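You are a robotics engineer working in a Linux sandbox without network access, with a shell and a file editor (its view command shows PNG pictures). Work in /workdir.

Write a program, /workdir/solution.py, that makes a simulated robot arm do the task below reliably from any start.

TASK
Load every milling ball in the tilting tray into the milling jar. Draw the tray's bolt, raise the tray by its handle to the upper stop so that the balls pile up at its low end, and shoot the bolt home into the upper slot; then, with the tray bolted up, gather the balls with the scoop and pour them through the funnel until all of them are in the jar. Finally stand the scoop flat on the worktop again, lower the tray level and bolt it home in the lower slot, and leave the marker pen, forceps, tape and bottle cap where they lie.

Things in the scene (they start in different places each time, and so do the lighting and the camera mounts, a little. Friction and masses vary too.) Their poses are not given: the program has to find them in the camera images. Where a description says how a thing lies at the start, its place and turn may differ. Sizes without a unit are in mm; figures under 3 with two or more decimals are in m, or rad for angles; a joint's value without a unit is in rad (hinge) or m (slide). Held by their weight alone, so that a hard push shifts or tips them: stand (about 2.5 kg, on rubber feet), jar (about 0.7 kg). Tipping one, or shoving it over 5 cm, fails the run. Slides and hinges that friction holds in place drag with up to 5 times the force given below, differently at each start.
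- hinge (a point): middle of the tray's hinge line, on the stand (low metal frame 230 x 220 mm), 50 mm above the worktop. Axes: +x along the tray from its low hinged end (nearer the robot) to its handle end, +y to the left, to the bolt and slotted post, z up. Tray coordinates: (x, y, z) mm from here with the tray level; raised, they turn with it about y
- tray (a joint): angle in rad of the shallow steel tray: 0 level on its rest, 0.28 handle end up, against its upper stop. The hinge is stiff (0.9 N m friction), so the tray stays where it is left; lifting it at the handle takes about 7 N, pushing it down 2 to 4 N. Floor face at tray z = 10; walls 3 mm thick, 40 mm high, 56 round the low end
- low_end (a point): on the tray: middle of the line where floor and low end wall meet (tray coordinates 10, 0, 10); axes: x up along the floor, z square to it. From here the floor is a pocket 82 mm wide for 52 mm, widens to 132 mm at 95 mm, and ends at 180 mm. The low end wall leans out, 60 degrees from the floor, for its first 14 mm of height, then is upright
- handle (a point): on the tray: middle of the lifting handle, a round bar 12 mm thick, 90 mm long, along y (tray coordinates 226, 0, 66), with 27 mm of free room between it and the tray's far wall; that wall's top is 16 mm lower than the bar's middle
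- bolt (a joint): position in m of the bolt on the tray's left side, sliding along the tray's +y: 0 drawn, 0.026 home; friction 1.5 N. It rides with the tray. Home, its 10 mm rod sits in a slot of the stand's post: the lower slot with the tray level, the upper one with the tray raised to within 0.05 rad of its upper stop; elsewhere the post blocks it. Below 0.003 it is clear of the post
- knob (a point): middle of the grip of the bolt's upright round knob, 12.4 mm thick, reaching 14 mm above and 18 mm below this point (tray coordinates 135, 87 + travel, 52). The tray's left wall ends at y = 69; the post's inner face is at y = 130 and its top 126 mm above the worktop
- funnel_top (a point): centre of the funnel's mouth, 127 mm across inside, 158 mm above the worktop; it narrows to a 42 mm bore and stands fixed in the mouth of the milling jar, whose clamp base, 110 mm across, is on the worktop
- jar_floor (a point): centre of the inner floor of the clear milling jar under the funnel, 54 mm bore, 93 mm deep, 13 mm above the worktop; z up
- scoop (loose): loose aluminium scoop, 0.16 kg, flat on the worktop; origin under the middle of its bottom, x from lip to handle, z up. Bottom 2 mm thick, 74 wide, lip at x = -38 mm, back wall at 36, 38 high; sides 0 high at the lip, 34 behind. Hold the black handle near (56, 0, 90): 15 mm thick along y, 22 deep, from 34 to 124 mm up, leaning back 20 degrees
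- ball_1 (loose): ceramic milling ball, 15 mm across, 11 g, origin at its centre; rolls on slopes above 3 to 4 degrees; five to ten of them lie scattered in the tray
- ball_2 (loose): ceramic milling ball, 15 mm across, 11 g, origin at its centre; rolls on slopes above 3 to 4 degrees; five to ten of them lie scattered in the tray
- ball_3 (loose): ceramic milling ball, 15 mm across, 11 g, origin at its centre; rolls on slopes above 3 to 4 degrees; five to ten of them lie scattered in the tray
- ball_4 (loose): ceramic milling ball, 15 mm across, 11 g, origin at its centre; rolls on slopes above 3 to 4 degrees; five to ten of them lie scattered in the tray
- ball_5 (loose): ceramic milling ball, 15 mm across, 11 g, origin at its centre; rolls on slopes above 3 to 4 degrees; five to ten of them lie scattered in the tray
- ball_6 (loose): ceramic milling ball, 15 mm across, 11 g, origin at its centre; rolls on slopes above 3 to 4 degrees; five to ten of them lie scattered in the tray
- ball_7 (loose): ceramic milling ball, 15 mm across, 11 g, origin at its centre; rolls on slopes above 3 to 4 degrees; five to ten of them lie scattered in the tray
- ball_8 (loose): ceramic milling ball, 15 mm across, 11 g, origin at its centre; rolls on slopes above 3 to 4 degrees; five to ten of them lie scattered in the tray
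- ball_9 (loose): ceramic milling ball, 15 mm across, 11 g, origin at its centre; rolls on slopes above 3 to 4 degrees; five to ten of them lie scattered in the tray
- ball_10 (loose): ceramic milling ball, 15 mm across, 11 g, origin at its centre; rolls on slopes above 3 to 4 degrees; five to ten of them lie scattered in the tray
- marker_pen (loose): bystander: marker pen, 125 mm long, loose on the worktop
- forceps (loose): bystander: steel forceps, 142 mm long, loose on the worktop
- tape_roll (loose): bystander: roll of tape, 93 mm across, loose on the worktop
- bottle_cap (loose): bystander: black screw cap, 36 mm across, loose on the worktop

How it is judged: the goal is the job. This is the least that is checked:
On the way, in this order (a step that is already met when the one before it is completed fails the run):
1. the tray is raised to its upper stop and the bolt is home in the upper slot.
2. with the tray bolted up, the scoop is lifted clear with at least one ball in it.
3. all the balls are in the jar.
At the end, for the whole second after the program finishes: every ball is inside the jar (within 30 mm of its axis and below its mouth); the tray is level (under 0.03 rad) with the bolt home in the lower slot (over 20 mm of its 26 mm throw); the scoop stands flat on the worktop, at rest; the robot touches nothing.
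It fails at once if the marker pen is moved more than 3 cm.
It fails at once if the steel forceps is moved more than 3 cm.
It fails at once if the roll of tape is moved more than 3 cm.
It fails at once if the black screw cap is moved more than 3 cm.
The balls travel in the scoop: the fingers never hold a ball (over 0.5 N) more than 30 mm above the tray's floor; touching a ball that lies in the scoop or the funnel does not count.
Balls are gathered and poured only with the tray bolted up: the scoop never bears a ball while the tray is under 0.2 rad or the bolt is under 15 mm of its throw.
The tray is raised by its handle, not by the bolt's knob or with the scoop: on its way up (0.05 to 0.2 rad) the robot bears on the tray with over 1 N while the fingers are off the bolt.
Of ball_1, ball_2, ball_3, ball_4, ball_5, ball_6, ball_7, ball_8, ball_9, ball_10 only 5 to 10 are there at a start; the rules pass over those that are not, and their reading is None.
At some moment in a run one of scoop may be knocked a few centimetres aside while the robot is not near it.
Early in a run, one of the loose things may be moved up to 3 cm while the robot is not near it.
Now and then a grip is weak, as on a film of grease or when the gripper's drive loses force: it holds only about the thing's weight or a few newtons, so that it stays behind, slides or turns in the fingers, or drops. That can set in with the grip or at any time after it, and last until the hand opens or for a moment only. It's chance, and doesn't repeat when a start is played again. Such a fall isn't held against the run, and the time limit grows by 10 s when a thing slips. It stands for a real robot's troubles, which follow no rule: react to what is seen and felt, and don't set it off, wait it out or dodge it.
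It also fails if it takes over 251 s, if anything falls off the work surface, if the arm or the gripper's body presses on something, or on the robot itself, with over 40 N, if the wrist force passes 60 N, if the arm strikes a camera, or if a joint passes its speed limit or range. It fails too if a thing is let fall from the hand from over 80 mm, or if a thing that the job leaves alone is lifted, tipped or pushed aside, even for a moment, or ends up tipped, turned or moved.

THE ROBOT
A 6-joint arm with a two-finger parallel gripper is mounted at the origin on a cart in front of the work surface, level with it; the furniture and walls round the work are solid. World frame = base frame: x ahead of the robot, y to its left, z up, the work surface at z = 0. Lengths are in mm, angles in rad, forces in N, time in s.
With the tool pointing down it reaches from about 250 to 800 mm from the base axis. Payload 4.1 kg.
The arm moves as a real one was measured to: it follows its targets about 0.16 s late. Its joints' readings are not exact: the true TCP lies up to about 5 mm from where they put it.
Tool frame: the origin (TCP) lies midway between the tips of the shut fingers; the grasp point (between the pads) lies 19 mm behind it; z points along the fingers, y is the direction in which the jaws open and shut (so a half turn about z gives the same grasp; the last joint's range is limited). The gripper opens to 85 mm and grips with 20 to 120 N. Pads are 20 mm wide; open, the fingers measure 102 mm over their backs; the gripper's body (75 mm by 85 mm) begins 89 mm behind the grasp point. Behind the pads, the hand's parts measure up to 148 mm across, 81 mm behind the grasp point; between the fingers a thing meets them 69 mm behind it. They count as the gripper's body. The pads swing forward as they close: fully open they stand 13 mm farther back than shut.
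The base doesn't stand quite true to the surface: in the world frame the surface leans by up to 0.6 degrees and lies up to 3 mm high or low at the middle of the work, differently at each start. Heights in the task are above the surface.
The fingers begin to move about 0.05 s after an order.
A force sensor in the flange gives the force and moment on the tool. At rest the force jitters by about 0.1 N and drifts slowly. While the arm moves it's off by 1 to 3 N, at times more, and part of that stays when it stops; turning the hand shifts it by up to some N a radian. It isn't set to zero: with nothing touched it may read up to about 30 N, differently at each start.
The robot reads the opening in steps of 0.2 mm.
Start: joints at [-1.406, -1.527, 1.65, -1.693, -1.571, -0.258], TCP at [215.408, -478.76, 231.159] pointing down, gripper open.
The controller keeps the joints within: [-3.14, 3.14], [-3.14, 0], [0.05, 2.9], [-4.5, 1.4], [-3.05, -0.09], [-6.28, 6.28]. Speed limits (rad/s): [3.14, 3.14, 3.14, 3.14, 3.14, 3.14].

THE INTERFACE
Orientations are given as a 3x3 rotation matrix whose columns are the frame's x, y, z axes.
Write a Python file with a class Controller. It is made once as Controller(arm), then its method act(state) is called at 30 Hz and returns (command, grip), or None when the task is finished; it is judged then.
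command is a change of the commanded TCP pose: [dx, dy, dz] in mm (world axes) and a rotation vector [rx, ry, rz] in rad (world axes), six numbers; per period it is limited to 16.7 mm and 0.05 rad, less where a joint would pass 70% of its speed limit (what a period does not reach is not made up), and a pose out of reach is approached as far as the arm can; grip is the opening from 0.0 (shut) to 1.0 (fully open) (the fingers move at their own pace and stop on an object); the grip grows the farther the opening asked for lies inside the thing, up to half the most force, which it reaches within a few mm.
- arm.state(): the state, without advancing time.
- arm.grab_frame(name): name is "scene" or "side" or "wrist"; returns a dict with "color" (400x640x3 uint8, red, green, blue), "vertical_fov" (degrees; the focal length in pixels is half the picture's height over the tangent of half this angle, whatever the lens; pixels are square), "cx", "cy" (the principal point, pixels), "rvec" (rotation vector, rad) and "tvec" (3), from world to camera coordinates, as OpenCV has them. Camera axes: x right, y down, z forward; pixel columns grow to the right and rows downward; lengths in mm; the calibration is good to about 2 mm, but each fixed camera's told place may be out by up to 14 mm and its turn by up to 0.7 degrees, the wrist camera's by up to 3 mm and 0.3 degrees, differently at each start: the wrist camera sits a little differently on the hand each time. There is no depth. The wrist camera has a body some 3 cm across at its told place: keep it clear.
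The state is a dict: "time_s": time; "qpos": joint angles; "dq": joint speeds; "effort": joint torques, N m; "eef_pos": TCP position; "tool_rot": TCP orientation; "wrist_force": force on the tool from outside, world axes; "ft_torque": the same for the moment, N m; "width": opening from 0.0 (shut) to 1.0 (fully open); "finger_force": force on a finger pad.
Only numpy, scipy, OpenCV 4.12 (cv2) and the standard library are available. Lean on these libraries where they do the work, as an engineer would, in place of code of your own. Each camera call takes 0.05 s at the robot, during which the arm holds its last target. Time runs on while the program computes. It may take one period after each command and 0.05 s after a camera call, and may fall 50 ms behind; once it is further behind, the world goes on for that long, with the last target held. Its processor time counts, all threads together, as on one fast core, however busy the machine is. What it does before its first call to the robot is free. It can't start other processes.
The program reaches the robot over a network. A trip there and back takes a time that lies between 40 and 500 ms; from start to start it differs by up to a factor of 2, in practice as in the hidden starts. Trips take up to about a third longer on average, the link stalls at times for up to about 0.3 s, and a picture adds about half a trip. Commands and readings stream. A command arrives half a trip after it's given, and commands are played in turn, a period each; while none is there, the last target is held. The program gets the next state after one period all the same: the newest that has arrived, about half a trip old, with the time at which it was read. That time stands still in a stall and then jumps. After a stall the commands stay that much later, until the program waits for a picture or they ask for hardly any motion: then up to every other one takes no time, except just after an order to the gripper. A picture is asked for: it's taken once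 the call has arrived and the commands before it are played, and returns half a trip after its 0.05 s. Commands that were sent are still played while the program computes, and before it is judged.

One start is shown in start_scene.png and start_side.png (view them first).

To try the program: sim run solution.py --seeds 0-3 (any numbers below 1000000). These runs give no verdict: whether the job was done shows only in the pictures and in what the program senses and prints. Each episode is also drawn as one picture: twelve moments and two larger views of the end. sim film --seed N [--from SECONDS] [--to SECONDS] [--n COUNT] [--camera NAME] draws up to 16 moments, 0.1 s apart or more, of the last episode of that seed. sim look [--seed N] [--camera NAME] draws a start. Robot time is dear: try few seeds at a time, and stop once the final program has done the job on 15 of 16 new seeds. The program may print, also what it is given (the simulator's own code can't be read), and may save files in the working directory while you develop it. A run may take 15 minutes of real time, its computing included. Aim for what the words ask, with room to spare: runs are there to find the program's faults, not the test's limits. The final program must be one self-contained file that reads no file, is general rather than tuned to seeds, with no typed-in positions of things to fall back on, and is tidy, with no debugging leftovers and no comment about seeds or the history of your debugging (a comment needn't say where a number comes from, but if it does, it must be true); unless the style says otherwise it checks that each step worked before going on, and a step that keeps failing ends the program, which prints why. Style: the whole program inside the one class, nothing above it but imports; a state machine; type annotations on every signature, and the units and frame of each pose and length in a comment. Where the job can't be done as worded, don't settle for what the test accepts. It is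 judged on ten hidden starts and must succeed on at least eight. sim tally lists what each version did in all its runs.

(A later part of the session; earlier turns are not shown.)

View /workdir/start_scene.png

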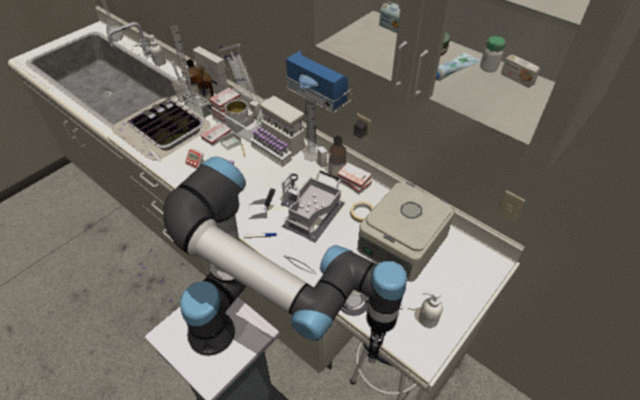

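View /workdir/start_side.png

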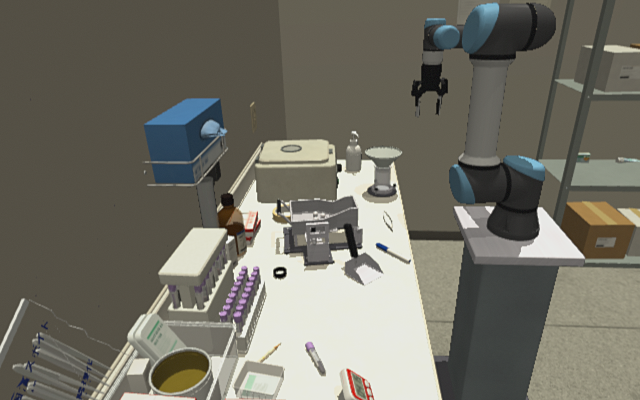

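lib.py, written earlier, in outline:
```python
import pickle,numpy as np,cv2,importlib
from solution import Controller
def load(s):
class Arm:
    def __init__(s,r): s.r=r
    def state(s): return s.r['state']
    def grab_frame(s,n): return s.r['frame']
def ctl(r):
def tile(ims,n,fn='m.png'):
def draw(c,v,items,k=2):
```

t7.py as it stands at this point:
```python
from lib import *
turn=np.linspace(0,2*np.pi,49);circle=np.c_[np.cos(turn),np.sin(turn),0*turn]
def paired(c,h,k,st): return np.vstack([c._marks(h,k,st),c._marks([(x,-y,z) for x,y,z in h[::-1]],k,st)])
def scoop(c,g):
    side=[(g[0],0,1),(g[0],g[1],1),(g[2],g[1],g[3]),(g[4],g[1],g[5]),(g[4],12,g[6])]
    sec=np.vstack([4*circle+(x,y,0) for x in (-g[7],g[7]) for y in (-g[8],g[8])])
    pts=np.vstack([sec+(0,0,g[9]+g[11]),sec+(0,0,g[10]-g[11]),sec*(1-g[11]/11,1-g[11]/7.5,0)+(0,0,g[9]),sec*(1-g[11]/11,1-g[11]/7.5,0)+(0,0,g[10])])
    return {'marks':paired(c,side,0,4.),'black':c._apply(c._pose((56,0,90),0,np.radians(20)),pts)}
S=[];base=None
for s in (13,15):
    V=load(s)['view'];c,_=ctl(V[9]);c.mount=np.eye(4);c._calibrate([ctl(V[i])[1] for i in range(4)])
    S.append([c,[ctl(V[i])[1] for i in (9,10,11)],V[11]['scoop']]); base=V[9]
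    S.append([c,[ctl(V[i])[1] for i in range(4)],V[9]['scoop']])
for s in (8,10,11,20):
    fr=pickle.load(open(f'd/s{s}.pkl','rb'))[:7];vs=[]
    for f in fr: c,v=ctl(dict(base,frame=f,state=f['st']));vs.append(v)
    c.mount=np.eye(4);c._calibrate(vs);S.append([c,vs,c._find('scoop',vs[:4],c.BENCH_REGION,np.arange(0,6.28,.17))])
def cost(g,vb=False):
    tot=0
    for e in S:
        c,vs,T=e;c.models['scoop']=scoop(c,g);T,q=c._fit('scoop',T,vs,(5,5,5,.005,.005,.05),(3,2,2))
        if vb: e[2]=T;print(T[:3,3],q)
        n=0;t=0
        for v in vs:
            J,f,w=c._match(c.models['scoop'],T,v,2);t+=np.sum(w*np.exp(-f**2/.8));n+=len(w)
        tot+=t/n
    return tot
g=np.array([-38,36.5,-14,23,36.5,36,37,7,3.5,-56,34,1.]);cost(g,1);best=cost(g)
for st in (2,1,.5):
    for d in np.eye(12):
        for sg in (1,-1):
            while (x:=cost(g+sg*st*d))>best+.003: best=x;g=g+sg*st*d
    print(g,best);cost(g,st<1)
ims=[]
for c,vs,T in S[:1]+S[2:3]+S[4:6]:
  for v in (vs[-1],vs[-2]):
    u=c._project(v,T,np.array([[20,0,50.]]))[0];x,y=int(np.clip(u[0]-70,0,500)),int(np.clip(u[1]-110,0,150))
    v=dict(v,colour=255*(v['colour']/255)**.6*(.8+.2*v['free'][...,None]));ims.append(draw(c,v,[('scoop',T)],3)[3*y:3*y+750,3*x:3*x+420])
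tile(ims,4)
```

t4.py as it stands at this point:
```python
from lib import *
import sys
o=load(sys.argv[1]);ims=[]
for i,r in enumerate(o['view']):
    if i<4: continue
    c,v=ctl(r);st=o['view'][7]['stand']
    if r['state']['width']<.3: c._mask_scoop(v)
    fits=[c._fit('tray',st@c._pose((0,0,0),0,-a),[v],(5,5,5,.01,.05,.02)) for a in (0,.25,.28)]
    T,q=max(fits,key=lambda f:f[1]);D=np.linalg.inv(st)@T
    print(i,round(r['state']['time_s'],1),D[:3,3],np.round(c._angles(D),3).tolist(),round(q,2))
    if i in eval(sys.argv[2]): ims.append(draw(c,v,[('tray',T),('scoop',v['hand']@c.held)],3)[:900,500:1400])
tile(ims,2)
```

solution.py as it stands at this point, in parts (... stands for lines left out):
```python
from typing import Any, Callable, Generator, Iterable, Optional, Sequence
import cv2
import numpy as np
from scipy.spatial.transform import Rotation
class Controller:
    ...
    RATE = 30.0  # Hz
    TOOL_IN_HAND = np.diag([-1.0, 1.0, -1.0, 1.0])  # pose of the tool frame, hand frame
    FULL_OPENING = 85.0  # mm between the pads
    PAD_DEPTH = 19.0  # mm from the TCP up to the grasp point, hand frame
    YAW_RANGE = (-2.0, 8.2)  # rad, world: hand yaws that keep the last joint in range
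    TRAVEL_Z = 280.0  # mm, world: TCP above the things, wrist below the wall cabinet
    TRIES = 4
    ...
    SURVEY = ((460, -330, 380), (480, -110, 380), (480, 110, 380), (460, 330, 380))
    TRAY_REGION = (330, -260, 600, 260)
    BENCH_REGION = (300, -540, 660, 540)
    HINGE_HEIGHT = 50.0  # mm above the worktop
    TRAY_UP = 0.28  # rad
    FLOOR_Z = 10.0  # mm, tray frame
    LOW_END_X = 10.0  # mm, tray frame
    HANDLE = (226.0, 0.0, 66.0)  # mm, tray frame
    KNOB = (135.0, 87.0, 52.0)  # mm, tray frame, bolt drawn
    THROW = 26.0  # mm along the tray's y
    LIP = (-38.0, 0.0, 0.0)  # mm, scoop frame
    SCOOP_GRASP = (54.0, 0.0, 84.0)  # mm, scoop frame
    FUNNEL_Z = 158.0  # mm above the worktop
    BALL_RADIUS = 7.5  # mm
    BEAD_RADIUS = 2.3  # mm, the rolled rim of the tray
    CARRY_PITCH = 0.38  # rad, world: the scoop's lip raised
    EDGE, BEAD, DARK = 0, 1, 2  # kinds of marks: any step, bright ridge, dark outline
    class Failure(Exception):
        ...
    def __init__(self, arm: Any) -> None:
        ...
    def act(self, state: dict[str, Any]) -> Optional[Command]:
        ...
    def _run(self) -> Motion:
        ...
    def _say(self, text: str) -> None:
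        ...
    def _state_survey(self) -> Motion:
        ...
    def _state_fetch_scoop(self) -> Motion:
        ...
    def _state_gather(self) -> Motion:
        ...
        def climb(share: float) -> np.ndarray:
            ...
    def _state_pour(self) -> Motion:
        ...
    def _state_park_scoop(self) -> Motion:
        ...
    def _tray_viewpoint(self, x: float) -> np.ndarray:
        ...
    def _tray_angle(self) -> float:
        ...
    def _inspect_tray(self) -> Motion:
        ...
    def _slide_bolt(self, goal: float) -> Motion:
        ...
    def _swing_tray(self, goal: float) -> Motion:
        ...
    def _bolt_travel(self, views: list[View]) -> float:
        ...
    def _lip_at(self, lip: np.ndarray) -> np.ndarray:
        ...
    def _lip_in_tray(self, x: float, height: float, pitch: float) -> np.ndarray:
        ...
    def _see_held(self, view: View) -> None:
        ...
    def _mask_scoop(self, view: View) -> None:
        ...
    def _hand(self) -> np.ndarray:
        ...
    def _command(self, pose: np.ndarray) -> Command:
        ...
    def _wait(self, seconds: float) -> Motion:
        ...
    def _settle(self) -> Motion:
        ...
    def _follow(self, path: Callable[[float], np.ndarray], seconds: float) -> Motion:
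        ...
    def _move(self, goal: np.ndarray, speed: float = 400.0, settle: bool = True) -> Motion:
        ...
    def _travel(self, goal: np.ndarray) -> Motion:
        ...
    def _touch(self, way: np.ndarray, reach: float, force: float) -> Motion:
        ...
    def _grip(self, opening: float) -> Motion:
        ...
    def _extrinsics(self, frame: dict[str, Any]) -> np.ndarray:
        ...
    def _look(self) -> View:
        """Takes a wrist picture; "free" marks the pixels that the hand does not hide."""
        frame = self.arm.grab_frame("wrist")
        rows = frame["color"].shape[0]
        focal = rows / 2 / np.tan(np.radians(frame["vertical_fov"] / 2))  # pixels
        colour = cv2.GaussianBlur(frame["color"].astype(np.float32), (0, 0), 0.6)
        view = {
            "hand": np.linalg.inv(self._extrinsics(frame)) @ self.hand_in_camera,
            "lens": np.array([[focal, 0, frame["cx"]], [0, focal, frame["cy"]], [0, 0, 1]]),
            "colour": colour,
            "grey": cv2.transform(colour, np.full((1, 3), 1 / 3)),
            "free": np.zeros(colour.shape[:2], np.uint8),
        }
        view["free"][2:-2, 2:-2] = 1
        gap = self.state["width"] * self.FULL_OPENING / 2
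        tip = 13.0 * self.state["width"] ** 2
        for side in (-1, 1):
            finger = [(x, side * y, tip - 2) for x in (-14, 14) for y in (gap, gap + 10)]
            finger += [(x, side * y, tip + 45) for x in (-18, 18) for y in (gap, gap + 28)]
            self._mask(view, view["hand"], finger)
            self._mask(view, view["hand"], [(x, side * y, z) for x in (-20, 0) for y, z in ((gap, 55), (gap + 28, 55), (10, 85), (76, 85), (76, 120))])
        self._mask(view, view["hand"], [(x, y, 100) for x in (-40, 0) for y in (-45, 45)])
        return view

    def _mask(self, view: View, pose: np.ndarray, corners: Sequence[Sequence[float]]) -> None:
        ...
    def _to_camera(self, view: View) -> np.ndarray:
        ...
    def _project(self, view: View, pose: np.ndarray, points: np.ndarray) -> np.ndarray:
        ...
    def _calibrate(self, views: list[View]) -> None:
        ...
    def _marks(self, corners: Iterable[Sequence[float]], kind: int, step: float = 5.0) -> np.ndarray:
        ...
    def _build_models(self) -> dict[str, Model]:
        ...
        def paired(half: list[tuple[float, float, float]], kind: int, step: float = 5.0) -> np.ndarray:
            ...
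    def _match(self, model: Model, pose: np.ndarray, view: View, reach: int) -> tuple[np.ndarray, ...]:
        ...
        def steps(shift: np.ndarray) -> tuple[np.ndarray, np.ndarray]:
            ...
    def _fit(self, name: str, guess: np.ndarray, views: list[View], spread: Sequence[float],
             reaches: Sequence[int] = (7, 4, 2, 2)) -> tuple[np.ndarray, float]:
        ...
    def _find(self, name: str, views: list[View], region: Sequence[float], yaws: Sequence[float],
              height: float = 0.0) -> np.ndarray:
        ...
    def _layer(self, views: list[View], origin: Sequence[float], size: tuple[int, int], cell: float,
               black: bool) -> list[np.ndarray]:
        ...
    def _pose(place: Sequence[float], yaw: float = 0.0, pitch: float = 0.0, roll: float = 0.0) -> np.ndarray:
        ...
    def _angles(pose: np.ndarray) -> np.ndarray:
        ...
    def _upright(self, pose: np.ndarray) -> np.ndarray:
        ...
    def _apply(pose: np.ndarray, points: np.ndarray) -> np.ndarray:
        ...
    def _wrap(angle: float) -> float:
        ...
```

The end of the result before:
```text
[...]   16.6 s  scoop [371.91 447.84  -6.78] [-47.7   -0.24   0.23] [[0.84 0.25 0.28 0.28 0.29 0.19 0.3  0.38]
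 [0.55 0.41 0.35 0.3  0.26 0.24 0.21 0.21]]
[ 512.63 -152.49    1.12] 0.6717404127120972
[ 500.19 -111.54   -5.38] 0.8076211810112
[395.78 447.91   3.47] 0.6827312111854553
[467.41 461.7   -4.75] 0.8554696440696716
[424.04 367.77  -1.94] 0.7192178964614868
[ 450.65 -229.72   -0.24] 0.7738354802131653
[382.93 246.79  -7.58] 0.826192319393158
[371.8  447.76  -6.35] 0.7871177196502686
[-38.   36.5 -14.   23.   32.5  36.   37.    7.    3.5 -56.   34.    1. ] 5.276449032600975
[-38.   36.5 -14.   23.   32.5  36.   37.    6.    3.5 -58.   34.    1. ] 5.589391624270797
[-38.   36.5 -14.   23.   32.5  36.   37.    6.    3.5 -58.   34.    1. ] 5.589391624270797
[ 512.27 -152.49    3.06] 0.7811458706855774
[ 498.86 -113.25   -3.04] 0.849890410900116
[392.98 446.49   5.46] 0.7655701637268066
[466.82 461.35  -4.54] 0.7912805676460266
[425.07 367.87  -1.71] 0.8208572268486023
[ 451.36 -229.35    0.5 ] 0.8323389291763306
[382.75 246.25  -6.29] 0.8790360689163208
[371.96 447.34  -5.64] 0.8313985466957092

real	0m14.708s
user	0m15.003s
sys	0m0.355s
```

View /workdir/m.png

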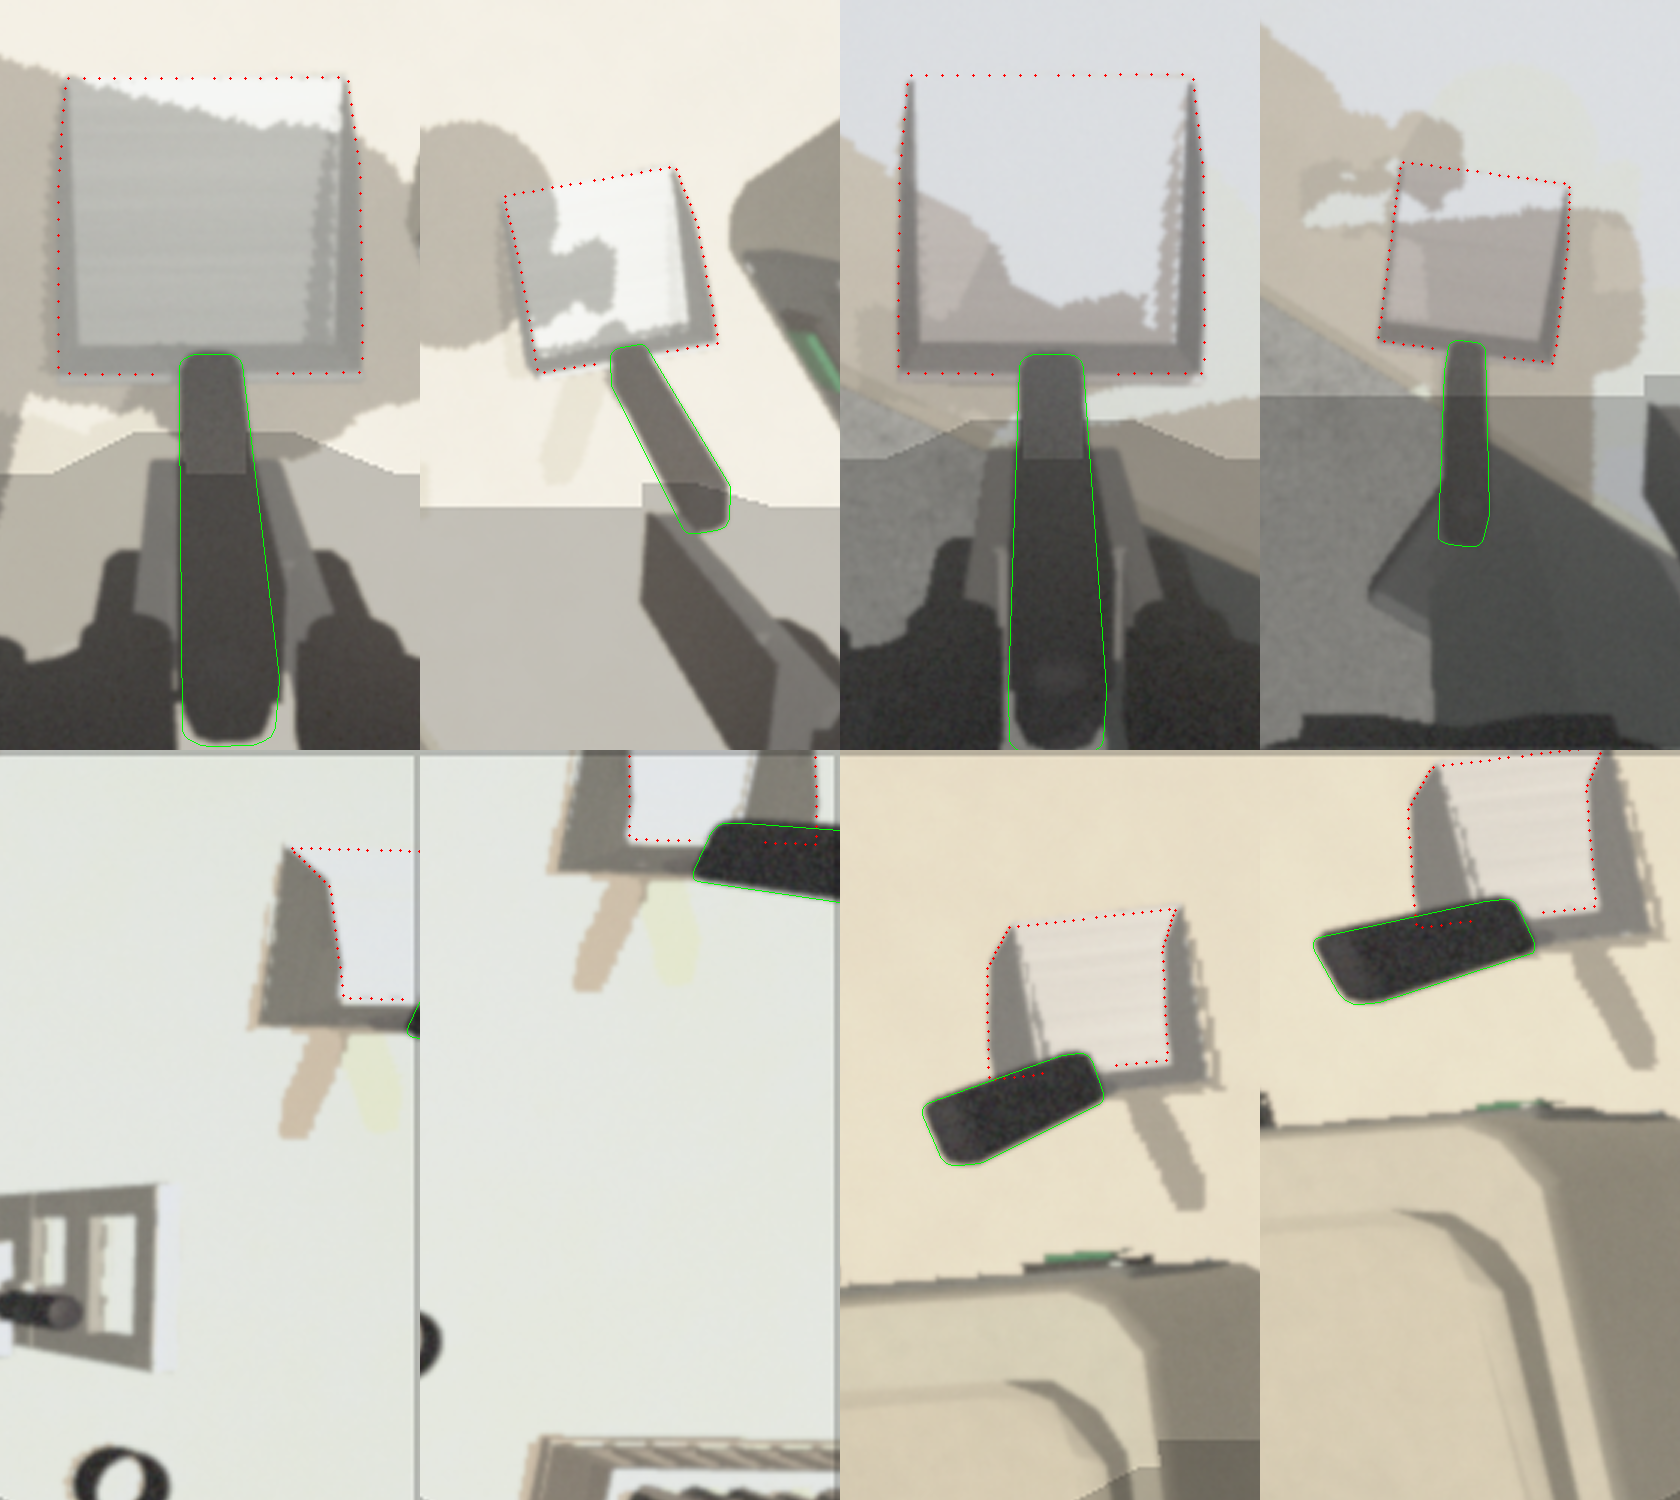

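```bash
cd /workdir; python3 - <<'E'
s=open('solution.py').read()
a=s.index('        view["free"][2:-2, 2:-2] = 1'); b=s.index("        return view\n")
s=s[:a]+'''        view["free"][2:-68, 2:-2] = 1  # the gripper's body fills the bottom rows
        gap = self.state["width"] * self.FULL_OPENING / 2  # mm from the middle to a pad
        tip = 13.0 * self.state["width"] ** 2  # mm above the TCP
        for side in (-1, 1):
            inner = 2.0 if gap < 15 else -2.0
            finger = [(x, side * (gap + y), tip + z) for x in (-13, 13) for y, z in ((inner, -2), (10, -2), (inner, 40), (24, 40))]
            links = [(x, side * y, z) for x in (-18, 18) for y, z in ((gap + 5, tip + 40), (gap + 22, tip + 40), (gap + 5, 75), (75, 75))]
            self._mask(view, view["hand"], finger)
            self._mask(view, view["hand"], links)
'''+s[b:]
open('solution.py','w').write(s)
s=open('t7.py').read()
s=s.replace("[-38,36.5,-14,23,36.5,36,37,7,3.5,-56,34,1.]","[-38,36.5,-14,23,32.5,36,37,6,3.5,-58,33,2.]").replace("for st in (2,1,.5)","for st in (1,.5)").replace("v,T,2);t+=","v,T,2);t+=").replace("[3*y:3*y+750,3*x:3*x+420]","[100:1100,500:1400]").replace("S[:1]+S[2:3]+S[4:6]","S[:1]+S[2:3]").replace("tile(ims,4)","tile(ims,2)")
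open('t7.py','w').write(s)
E
python3 t7.py | tail -10
cat > ball.py <<'E'
from lib import *
def balls(c,view,pose,box,eps=.012):
    cell=.75;R=c.BALL_RADIUS;m=R+3
    plane=pose@np.array([[cell,0,0,box[0]-m],[0,cell,0,box[1]-m],[0,0,1,0],[0,0,0,1]])
    warp=view['lens']@c._to_camera(view)[:3]@plane[:,[0,1,3]]
    size=tuple(int((box[k+2]-box[k]+2*m)/cell) for k in (0,1))
    im=cv2.warpPerspective(np.log(view['colour']+25),warp,size,flags=cv2.INTER_CUBIC|cv2.WARP_INVERSE_MAP,borderMode=cv2.BORDER_REPLICATE)
    im=cv2.GaussianBlur(im,(0,0),.8)
    gx,gy=cv2.Sobel(im,cv2.CV_32F,1,0),cv2.Sobel(im,cv2.CV_32F,0,1)
    f=np.dstack([(gx*gx-gy*gy).sum(2),(2*gx*gy).sum(2)])/((gx*gx+gy*gy).sum(2)+eps)[...,None]
    n=int(m/cell);y,x=np.mgrid[-n:n+1,-n:n+1]*cell;a=2*np.arctan2(y,x);w=np.exp(-.5*((np.hypot(x,y)-R+.7)/1.2)**2)
    S=cv2.matchTemplate(f.astype('f4'),(np.dstack([np.cos(a),np.sin(a)])*(w/w.sum())[...,None]).astype('f4'),cv2.TM_CCORR)
    out=[]
    for _ in range(12):
        _,v,_,p=cv2.minMaxLoc(S);out.append(v);cv2.circle(S,p,int(11/cell),-1,-1)
    return np.array(out)
if __name__=='__main__':
  for eps in (.003,.012):
   for s in (13,15):
    V=load(s)['view']
    for i,k in ((5,'t'),(6,'t'),(7,'p'),(13,'p'),(22,'p'),(23,'p'),(25,'t'),(18,'s'),(19,'s'),(21,'s'),(19,'f'),(20,'f'),(21,'f')):
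        c,v=ctl(V[i]);T=V[min(i+1,len(V)-1)]['tray']
        a={'t':(T@c._pose((0,0,17.5)),(13,-60,184,60)),'p':(T@c._pose((0,0,17.5)),(11,-36,50,36)),'s':(v['hand']@c.held@c._pose((0,0,9.5)),(-32,-31,31,31)),'f':(c.funnel@c._pose((0,0,115)),(-25,-25,25,25))}[k]
        print(s,i,k,balls(c,v,*a,eps))
E
python3 ball.py
```

View /workdir/m.png

```text
[-38.   36.5 -14.   23.   32.5  36.   36.    6.    3.5 -59.   34.    2. ] 5.571811492610305
[-38.   36.5 -14.   23.   32.5  36.   36.    6.    3.5 -59.   34.5   2. ] 5.576479714672722
[ 512.37 -152.57    2.35] 0.7689518332481384
[ 498.63 -113.37   -2.91] 0.8510770797729492
[392.82 446.51   5.31] 0.7716965675354004
[466.65 461.2   -4.41] 0.7696125507354736
[425.03 367.79  -1.63] 0.8256904482841492
[ 451.27 -229.12    0.76] 0.8358488082885742
[382.68 246.2   -6.25] 0.8727331161499023
[372.02 447.12  -5.34] 0.8295379281044006
13 5 t [0.78 0.77 0.74 0.72 0.71 0.7  0.64 0.61 0.56 0.5  0.39 0.37]
13 6 t [0.78 0.74 0.74 0.71 0.7  0.69 0.69 0.67 0.67 0.49 0.4  0.4 ]
13 7 p [0.81 0.78 0.77 0.77 0.73 0.72 0.71 0.7  0.66 0.21 0.19 0.16]
13 13 p [0.76 0.71 0.71 0.7  0.64 0.64 0.63 0.63 0.62 0.35 0.34 0.33]
13 22 p [0.43 0.42 0.41 0.39 0.36 0.34 0.32 0.28 0.26 0.26 0.25 0.24]
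13 23 p [0.22 0.2  0.18 0.17 0.16 0.13 0.11 0.11 0.11 0.1  0.09 0.08]
13 25 t [0.48 0.37 0.36 0.33 0.32 0.32 0.31 0.3  0.29 0.28 0.28 0.27]
13 18 s [0.71 0.69 0.68 0.62 0.6  0.59 0.57 0.52 0.47 0.38 0.34 0.29]
13 19 s [0.69 0.67 0.67 0.65 0.65 0.63 0.63 0.56 0.54 0.31 0.28 0.26]
13 21 s [0.39 0.33 0.31 0.28 0.27 0.26 0.22 0.19 0.19 0.18 0.18 0.17]
13 19 f [0.39 0.34 0.33 0.18 0.17 0.17 0.16 0.13 0.13 0.12 0.11 0.1 ]
13 20 f [0.43 0.34 0.26 0.21 0.21 0.2  0.17 0.16 0.13 0.11 0.1  0.09]
13 21 f [0.51 0.42 0.33 0.26 0.21 0.15 0.13 0.12 0.12 0.12 0.11 0.1 ]
15 5 t [0.77 0.77 0.75 0.73 0.71 0.69 0.69 0.69 0.66 0.44 0.42 0.37]
15 6 t [0.78 0.76 0.74 0.73 0.72 0.72 0.7  0.68 0.68 0.38 0.38 0.38]
15 7 p [0.74 0.71 0.7  0.7  0.69 0.69 0.69 0.55 0.46 0.39 0.36 0.23]
15 13 p [0.78 0.73 0.7  0.69 0.68 0.64 0.63 0.63 0.61 0.43 0.3  0.21]
15 22 p [0.36 0.32 0.32 0.25 0.25 0.24 0.22 0.21 0.18 0.17 0.17 0.17]
15 23 p [0.34 0.32 0.31 0.3  0.29 0.28 0.28 0.27 0.25 0.17 0.17 0.15]
15 25 t [0.42 0.4  0.39 0.35 0.34 0.33 0.33 0.33 0.32 0.3  0.28 0.28]
15 18 s [0.74 0.74 0.72 0.72 0.71 0.63 0.62 0.53 0.52 0.36 0.27 0.26]
15 19 s [0.78 0.71 0.66 0.65 0.64 0.64 0.62 0.61 0.55 0.26 0.24 0.2 ]
15 21 s [0.32 0.3  0.23 0.21 0.17 0.16 0.16 0.15 0.15 0.15 0.13 0.13]
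15 19 f [0.31 0.31 0.29 0.24 0.23 0.15 0.14 0.14 0.12 0.12 0.12 0.11]
15 20 f [0.44 0.42 0.4  0.31 0.27 0.21 0.19 0.18 0.18 0.17 0.15 0.13]
15 21 f [0.44 0.34 0.26 0.24 0.2  0.2  0.19 0.15 0.15 0.15 0.13 0.12]
13 5 t [0.74 0.71 0.68 0.66 0.65 0.64 0.6  0.55 0.53 0.47 0.39 0.39]
13 6 t [0.73 0.68 0.67 0.65 0.65 0.63 0.61 0.61 0.59 0.47 0.41 0.4 ]
13 7 p [0.77 0.72 0.72 0.71 0.69 0.68 0.66 0.65 0.61 0.19 0.18 0.14]
13 13 p [0.66 0.64 0.61 0.59 0.55 0.54 0.53 0.51 0.51 0.29 0.27 0.25]
13 22 p [0.39 0.39 0.35 0.34 0.33 0.32 0.31 0.27 0.25 0.23 0.23 0.2 ]
13 23 p [0.2  0.17 0.15 0.12 0.11 0.1  0.09 0.08 0.07 0.06 0.05 0.05]
13 25 t [0.46 0.37 0.37 0.32 0.31 0.3  0.28 0.27 0.27 0.26 0.26 0.26]
13 18 s [0.69 0.67 0.67 0.61 0.56 0.54 0.53 0.49 0.46 0.36 0.26 0.25]
13 19 s [0.66 0.65 0.64 0.63 0.62 0.62 0.59 0.54 0.52 0.3  0.27 0.24]
13 21 s [0.39 0.31 0.29 0.29 0.25 0.23 0.2  0.19 0.18 0.17 0.16 0.16]
13 19 f [0.38 0.34 0.3  0.15 0.15 0.15 0.15 0.11 0.11 0.11 0.1  0.1 ]
13 20 f [0.41 0.32 0.24 0.21 0.19 0.18 0.15 0.15 0.14 0.11 0.09 0.08]
13 21 f [0.48 0.41 0.32 0.24 0.23 0.17 0.12 0.11 0.11 0.11 0.11 0.09]
15 5 t [0.73 0.73 0.71 0.71 0.66 0.64 0.64 0.64 0.62 0.41 0.41 0.37]
15 6 t [0.73 0.71 0.71 0.71 0.68 0.67 0.65 0.63 0.63 0.37 0.37 0.37]
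15 7 p [0.69 0.69 0.68 0.68 0.66 0.65 0.64 0.52 0.43 0.36 0.36 0.25]
15 13 p [0.74 0.7  0.68 0.67 0.67 0.62 0.61 0.61 0.58 0.39 0.3  0.21]
15 22 p [0.34 0.3  0.27 0.2  0.19 0.18 0.17 0.16 0.14 0.13 0.13 0.13]
15 23 p [0.32 0.31 0.29 0.27 0.27 0.25 0.25 0.24 0.19 0.18 0.18 0.18]
15 25 t [0.42 0.38 0.37 0.34 0.33 0.32 0.31 0.3  0.28 0.28 0.27 0.27]
15 18 s [0.72 0.71 0.71 0.7  0.68 0.61 0.6  0.52 0.51 0.34 0.24 0.23]
15 19 s [0.77 0.7  0.65 0.63 0.6  0.6  0.6  0.6  0.52 0.25 0.22 0.19]
15 21 s [0.32 0.3  0.2  0.17 0.16 0.16 0.15 0.15 0.15 0.15 0.14 0.14]
15 19 f [0.3  0.3  0.26 0.23 0.23 0.15 0.14 0.13 0.13 0.11 0.1  0.1 ]
15 20 f [0.43 0.42 0.39 0.3  0.24 0.19 0.19 0.18 0.18 0.17 0.11 0.11]
15 21 f [0.43 0.36 0.32 0.23 0.21 0.2  0.13 0.12 0.12 0.12 0.12 0.11]
```

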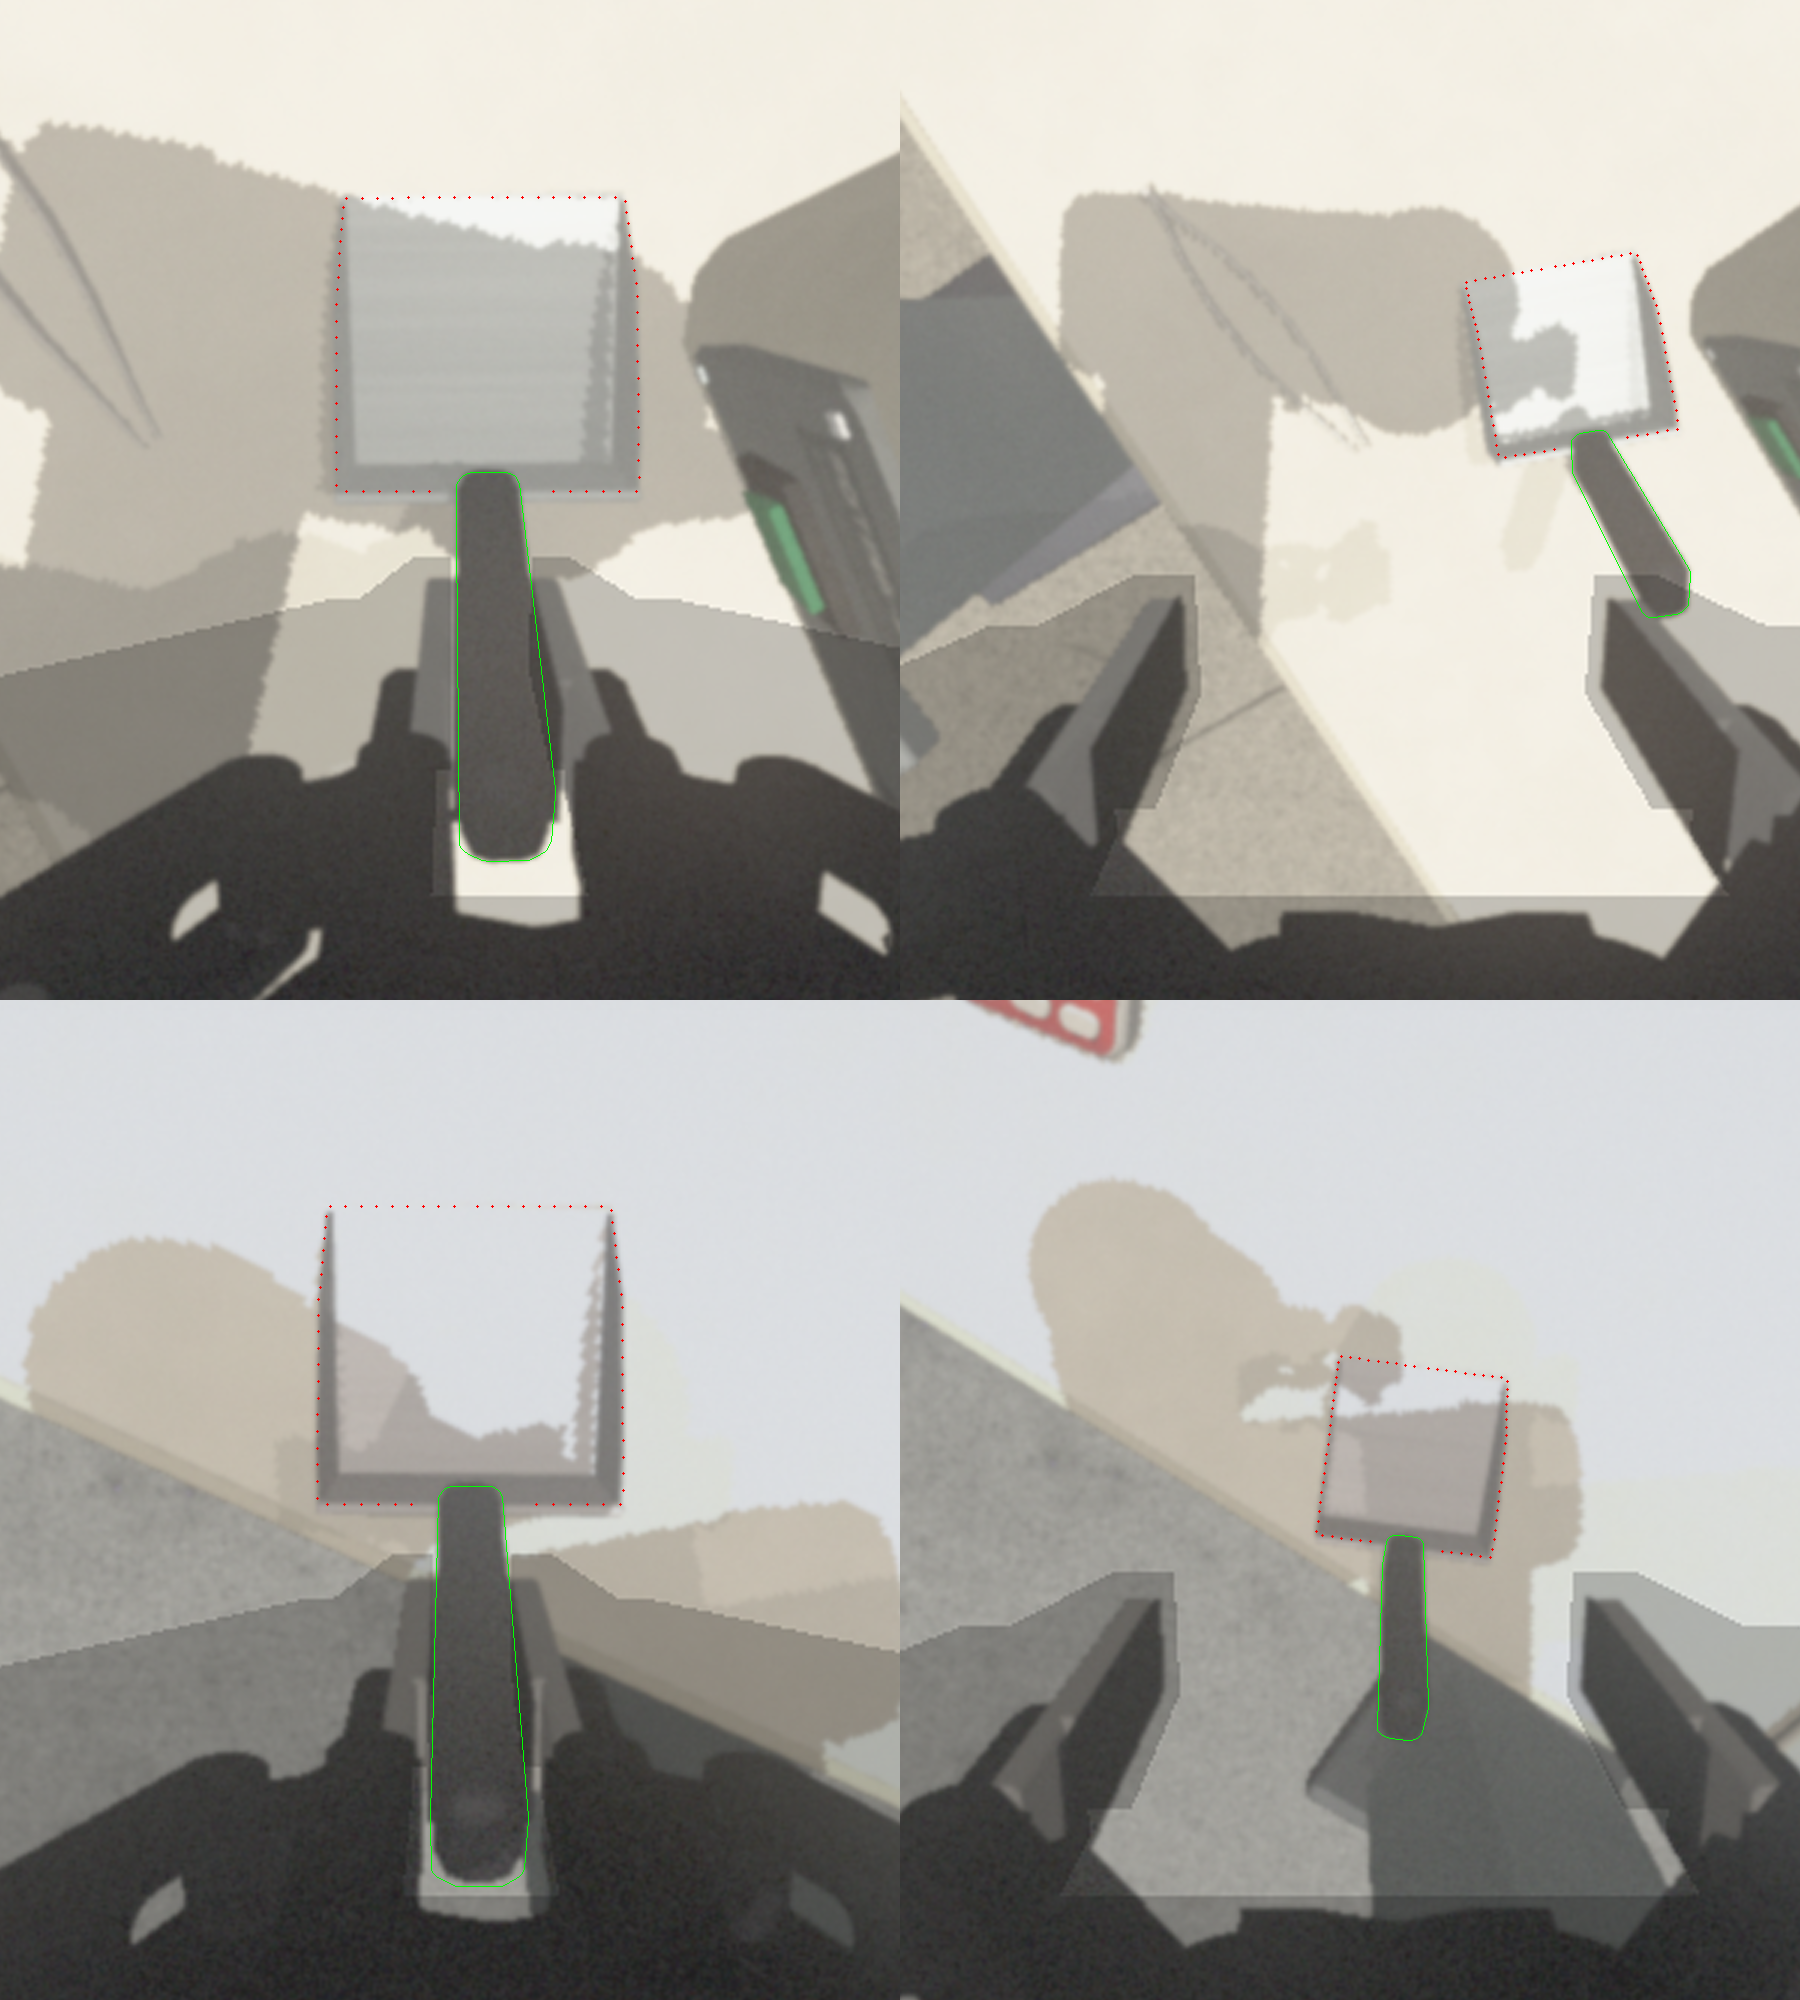

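```bash
cd /workdir; python3 - <<'E'
s=open('ball.py').read()
a=s.index("    n=int(m/cell)");b=s.index("    out=[]")
s=s[:a]+'''    n=int(m/cell);y,x=np.mgrid[-n:n+1,-n:n+1]*cell;a=np.arctan2(y,x);w=np.exp(-.5*((np.hypot(x,y)-R+1)/1.3)**2)
    Ss=[]
    for k in range(8):
        ww=w*np.maximum(np.cos(a-k*np.pi/4),0)**6
        Ss.append(cv2.matchTemplate(f.astype('f4'),(np.dstack([np.cos(2*a),np.sin(2*a)])*(ww/ww.sum())[...,None]).astype('f4'),cv2.TM_CCORR))
    S=np.sort(Ss,0)[:eps[1]].mean(0)
'''+s[b:]
s=s.replace("sum(2)+eps)","sum(2)+eps[0])").replace("(.003,.012)","((.003,3),(.003,5))")
open('ball.py','w').write(s)
E
python3 ball.py
```

```text
13 5 t [0.75 0.72 0.7  0.67 0.64 0.62 0.56 0.55 0.37 0.28 0.13 0.13]
13 6 t [0.73 0.71 0.7  0.66 0.65 0.63 0.63 0.61 0.59 0.32 0.26 0.14]
13 7 p [0.77 0.73 0.72 0.71 0.65 0.65 0.65 0.63 0.61 0.02 0.   0.  ]
13 13 p [0.72 0.62 0.62 0.6  0.59 0.56 0.54 0.53 0.53 0.19 0.15 0.14]
13 22 p [0.28 0.26 0.11 0.11 0.11 0.1  0.1  0.05 0.05 0.03 0.02 0.01]
13 23 p [ 0.05  0.04  0.03  0.02  0.02  0.02  0.01  0.   -0.   -0.02 -0.02 -0.03]
13 25 t [0.27 0.23 0.21 0.18 0.13 0.11 0.09 0.08 0.08 0.05 0.05 0.05]
13 18 s [0.66 0.62 0.62 0.55 0.52 0.49 0.48 0.43 0.38 0.19 0.15 0.13]
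13 19 s [0.65 0.62 0.59 0.59 0.59 0.56 0.53 0.5  0.49 0.2  0.03 0.01]
13 21 s [ 0.07  0.06  0.06  0.05  0.02  0.02  0.01 -0.   -0.01 -0.02 -0.02 -0.03]
13 19 f [ 0.14  0.12  0.04  0.04  0.02  0.01  0.    0.    0.   -0.   -0.   -0.02]
13 20 f [ 0.27  0.17  0.17  0.05  0.03  0.03  0.01  0.   -0.01 -0.03 -0.04 -0.09]
13 21 f [ 0.36  0.24  0.17  0.11  0.02  0.01  0.    0.   -0.01 -0.02 -0.03 -0.03]
15 5 t [0.75 0.71 0.69 0.64 0.64 0.62 0.6  0.59 0.57 0.22 0.14 0.12]
15 6 t [0.72 0.71 0.66 0.65 0.64 0.64 0.61 0.58 0.58 0.14 0.12 0.12]
15 7 p [0.73 0.66 0.65 0.65 0.64 0.61 0.59 0.35 0.3  0.18 0.05 0.  ]
15 13 p [ 0.75  0.69  0.68  0.64  0.61  0.58  0.56  0.52  0.43  0.29  0.06 -0.01]
15 22 p [ 0.08  0.08  0.06  0.05  0.04  0.04  0.03  0.   -0.02 -0.03 -0.04 -0.04]
15 23 p [ 0.14  0.12  0.09  0.05  0.04  0.03  0.02  0.02 -0.   -0.05 -0.05 -0.06]
15 25 t [0.14 0.12 0.12 0.09 0.09 0.08 0.08 0.06 0.04 0.03 0.03 0.02]
15 18 s [0.68 0.68 0.68 0.65 0.63 0.56 0.55 0.41 0.38 0.06 0.05 0.04]
15 19 s [0.73 0.66 0.58 0.57 0.57 0.56 0.55 0.55 0.38 0.04 0.02 0.  ]
15 21 s [0.01 0.   0.   0.   0.   0.   0.   0.   0.   0.   0.   0.  ]
15 19 f [ 0.1   0.05  0.03  0.01  0.    0.    0.    0.   -0.   -0.   -0.   -0.  ]
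15 20 f [ 0.32  0.25  0.25  0.08  0.03  0.01 -0.   -0.01 -0.02 -0.06 -0.06 -0.1 ]
15 21 f [ 0.3   0.17  0.1   0.06  0.03  0.01 -0.   -0.01 -0.02 -0.02 -0.03 -0.04]
13 5 t [0.77 0.73 0.72 0.7  0.67 0.67 0.59 0.57 0.44 0.38 0.2  0.17]
13 6 t [0.75 0.73 0.72 0.69 0.68 0.68 0.65 0.64 0.62 0.37 0.27 0.21]
13 7 p [0.79 0.76 0.76 0.75 0.71 0.7  0.69 0.68 0.63 0.07 0.07 0.04]
13 13 p [0.73 0.67 0.66 0.64 0.62 0.59 0.58 0.57 0.57 0.22 0.21 0.16]
13 22 p [0.31 0.28 0.24 0.19 0.19 0.15 0.12 0.11 0.1  0.1  0.09 0.08]
13 23 p [0.08 0.08 0.07 0.06 0.05 0.04 0.04 0.04 0.03 0.02 0.02 0.01]
13 25 t [0.35 0.25 0.24 0.23 0.16 0.16 0.15 0.15 0.13 0.13 0.11 0.11]
13 18 s [0.7  0.66 0.65 0.6  0.55 0.54 0.52 0.52 0.45 0.25 0.24 0.15]
13 19 s [0.67 0.65 0.64 0.63 0.63 0.59 0.57 0.56 0.54 0.26 0.09 0.09]
13 21 s [0.21 0.13 0.13 0.12 0.12 0.08 0.06 0.05 0.05 0.03 0.02 0.02]
13 19 f [ 0.21  0.17  0.13  0.05  0.04  0.04  0.04  0.03  0.02  0.01  0.01 -0.  ]
13 20 f [ 0.33  0.23  0.21  0.1   0.09  0.06  0.05  0.04  0.03  0.01 -0.04 -0.04]
13 21 f [ 0.41  0.32  0.21  0.2   0.03  0.02  0.01  0.01 -0.   -0.   -0.01 -0.01]
15 5 t [0.76 0.73 0.72 0.67 0.66 0.66 0.66 0.64 0.61 0.32 0.26 0.19]
15 6 t [0.75 0.73 0.7  0.69 0.68 0.66 0.64 0.64 0.63 0.23 0.21 0.19]
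15 7 p [0.74 0.7  0.69 0.67 0.67 0.64 0.64 0.43 0.39 0.23 0.21 0.08]
15 13 p [0.77 0.72 0.7  0.68 0.65 0.62 0.6  0.56 0.5  0.32 0.13 0.02]
15 22 p [0.15 0.13 0.12 0.11 0.1  0.1  0.08 0.08 0.03 0.03 0.02 0.02]
15 23 p [0.2  0.19 0.14 0.12 0.12 0.11 0.1  0.09 0.06 0.05 0.05 0.02]
15 25 t [0.26 0.25 0.17 0.16 0.16 0.15 0.14 0.12 0.12 0.12 0.1  0.1 ]
15 18 s [0.72 0.71 0.7  0.7  0.69 0.61 0.6  0.48 0.45 0.13 0.13 0.12]
15 19 s [0.76 0.7  0.62 0.61 0.59 0.59 0.58 0.58 0.47 0.08 0.07 0.06]
15 21 s [0.08 0.07 0.07 0.07 0.01 0.01 0.01 0.   0.   0.   0.   0.  ]
15 19 f [0.16 0.1  0.1  0.05 0.02 0.02 0.01 0.01 0.01 0.01 0.01 0.01]
15 20 f [0.36 0.35 0.3  0.14 0.12 0.06 0.04 0.03 0.02 0.02 0.01 0.01]
15 21 f [ 0.34  0.22  0.19  0.12  0.09  0.04  0.03  0.02  0.01  0.01  0.01 -0.01]
```

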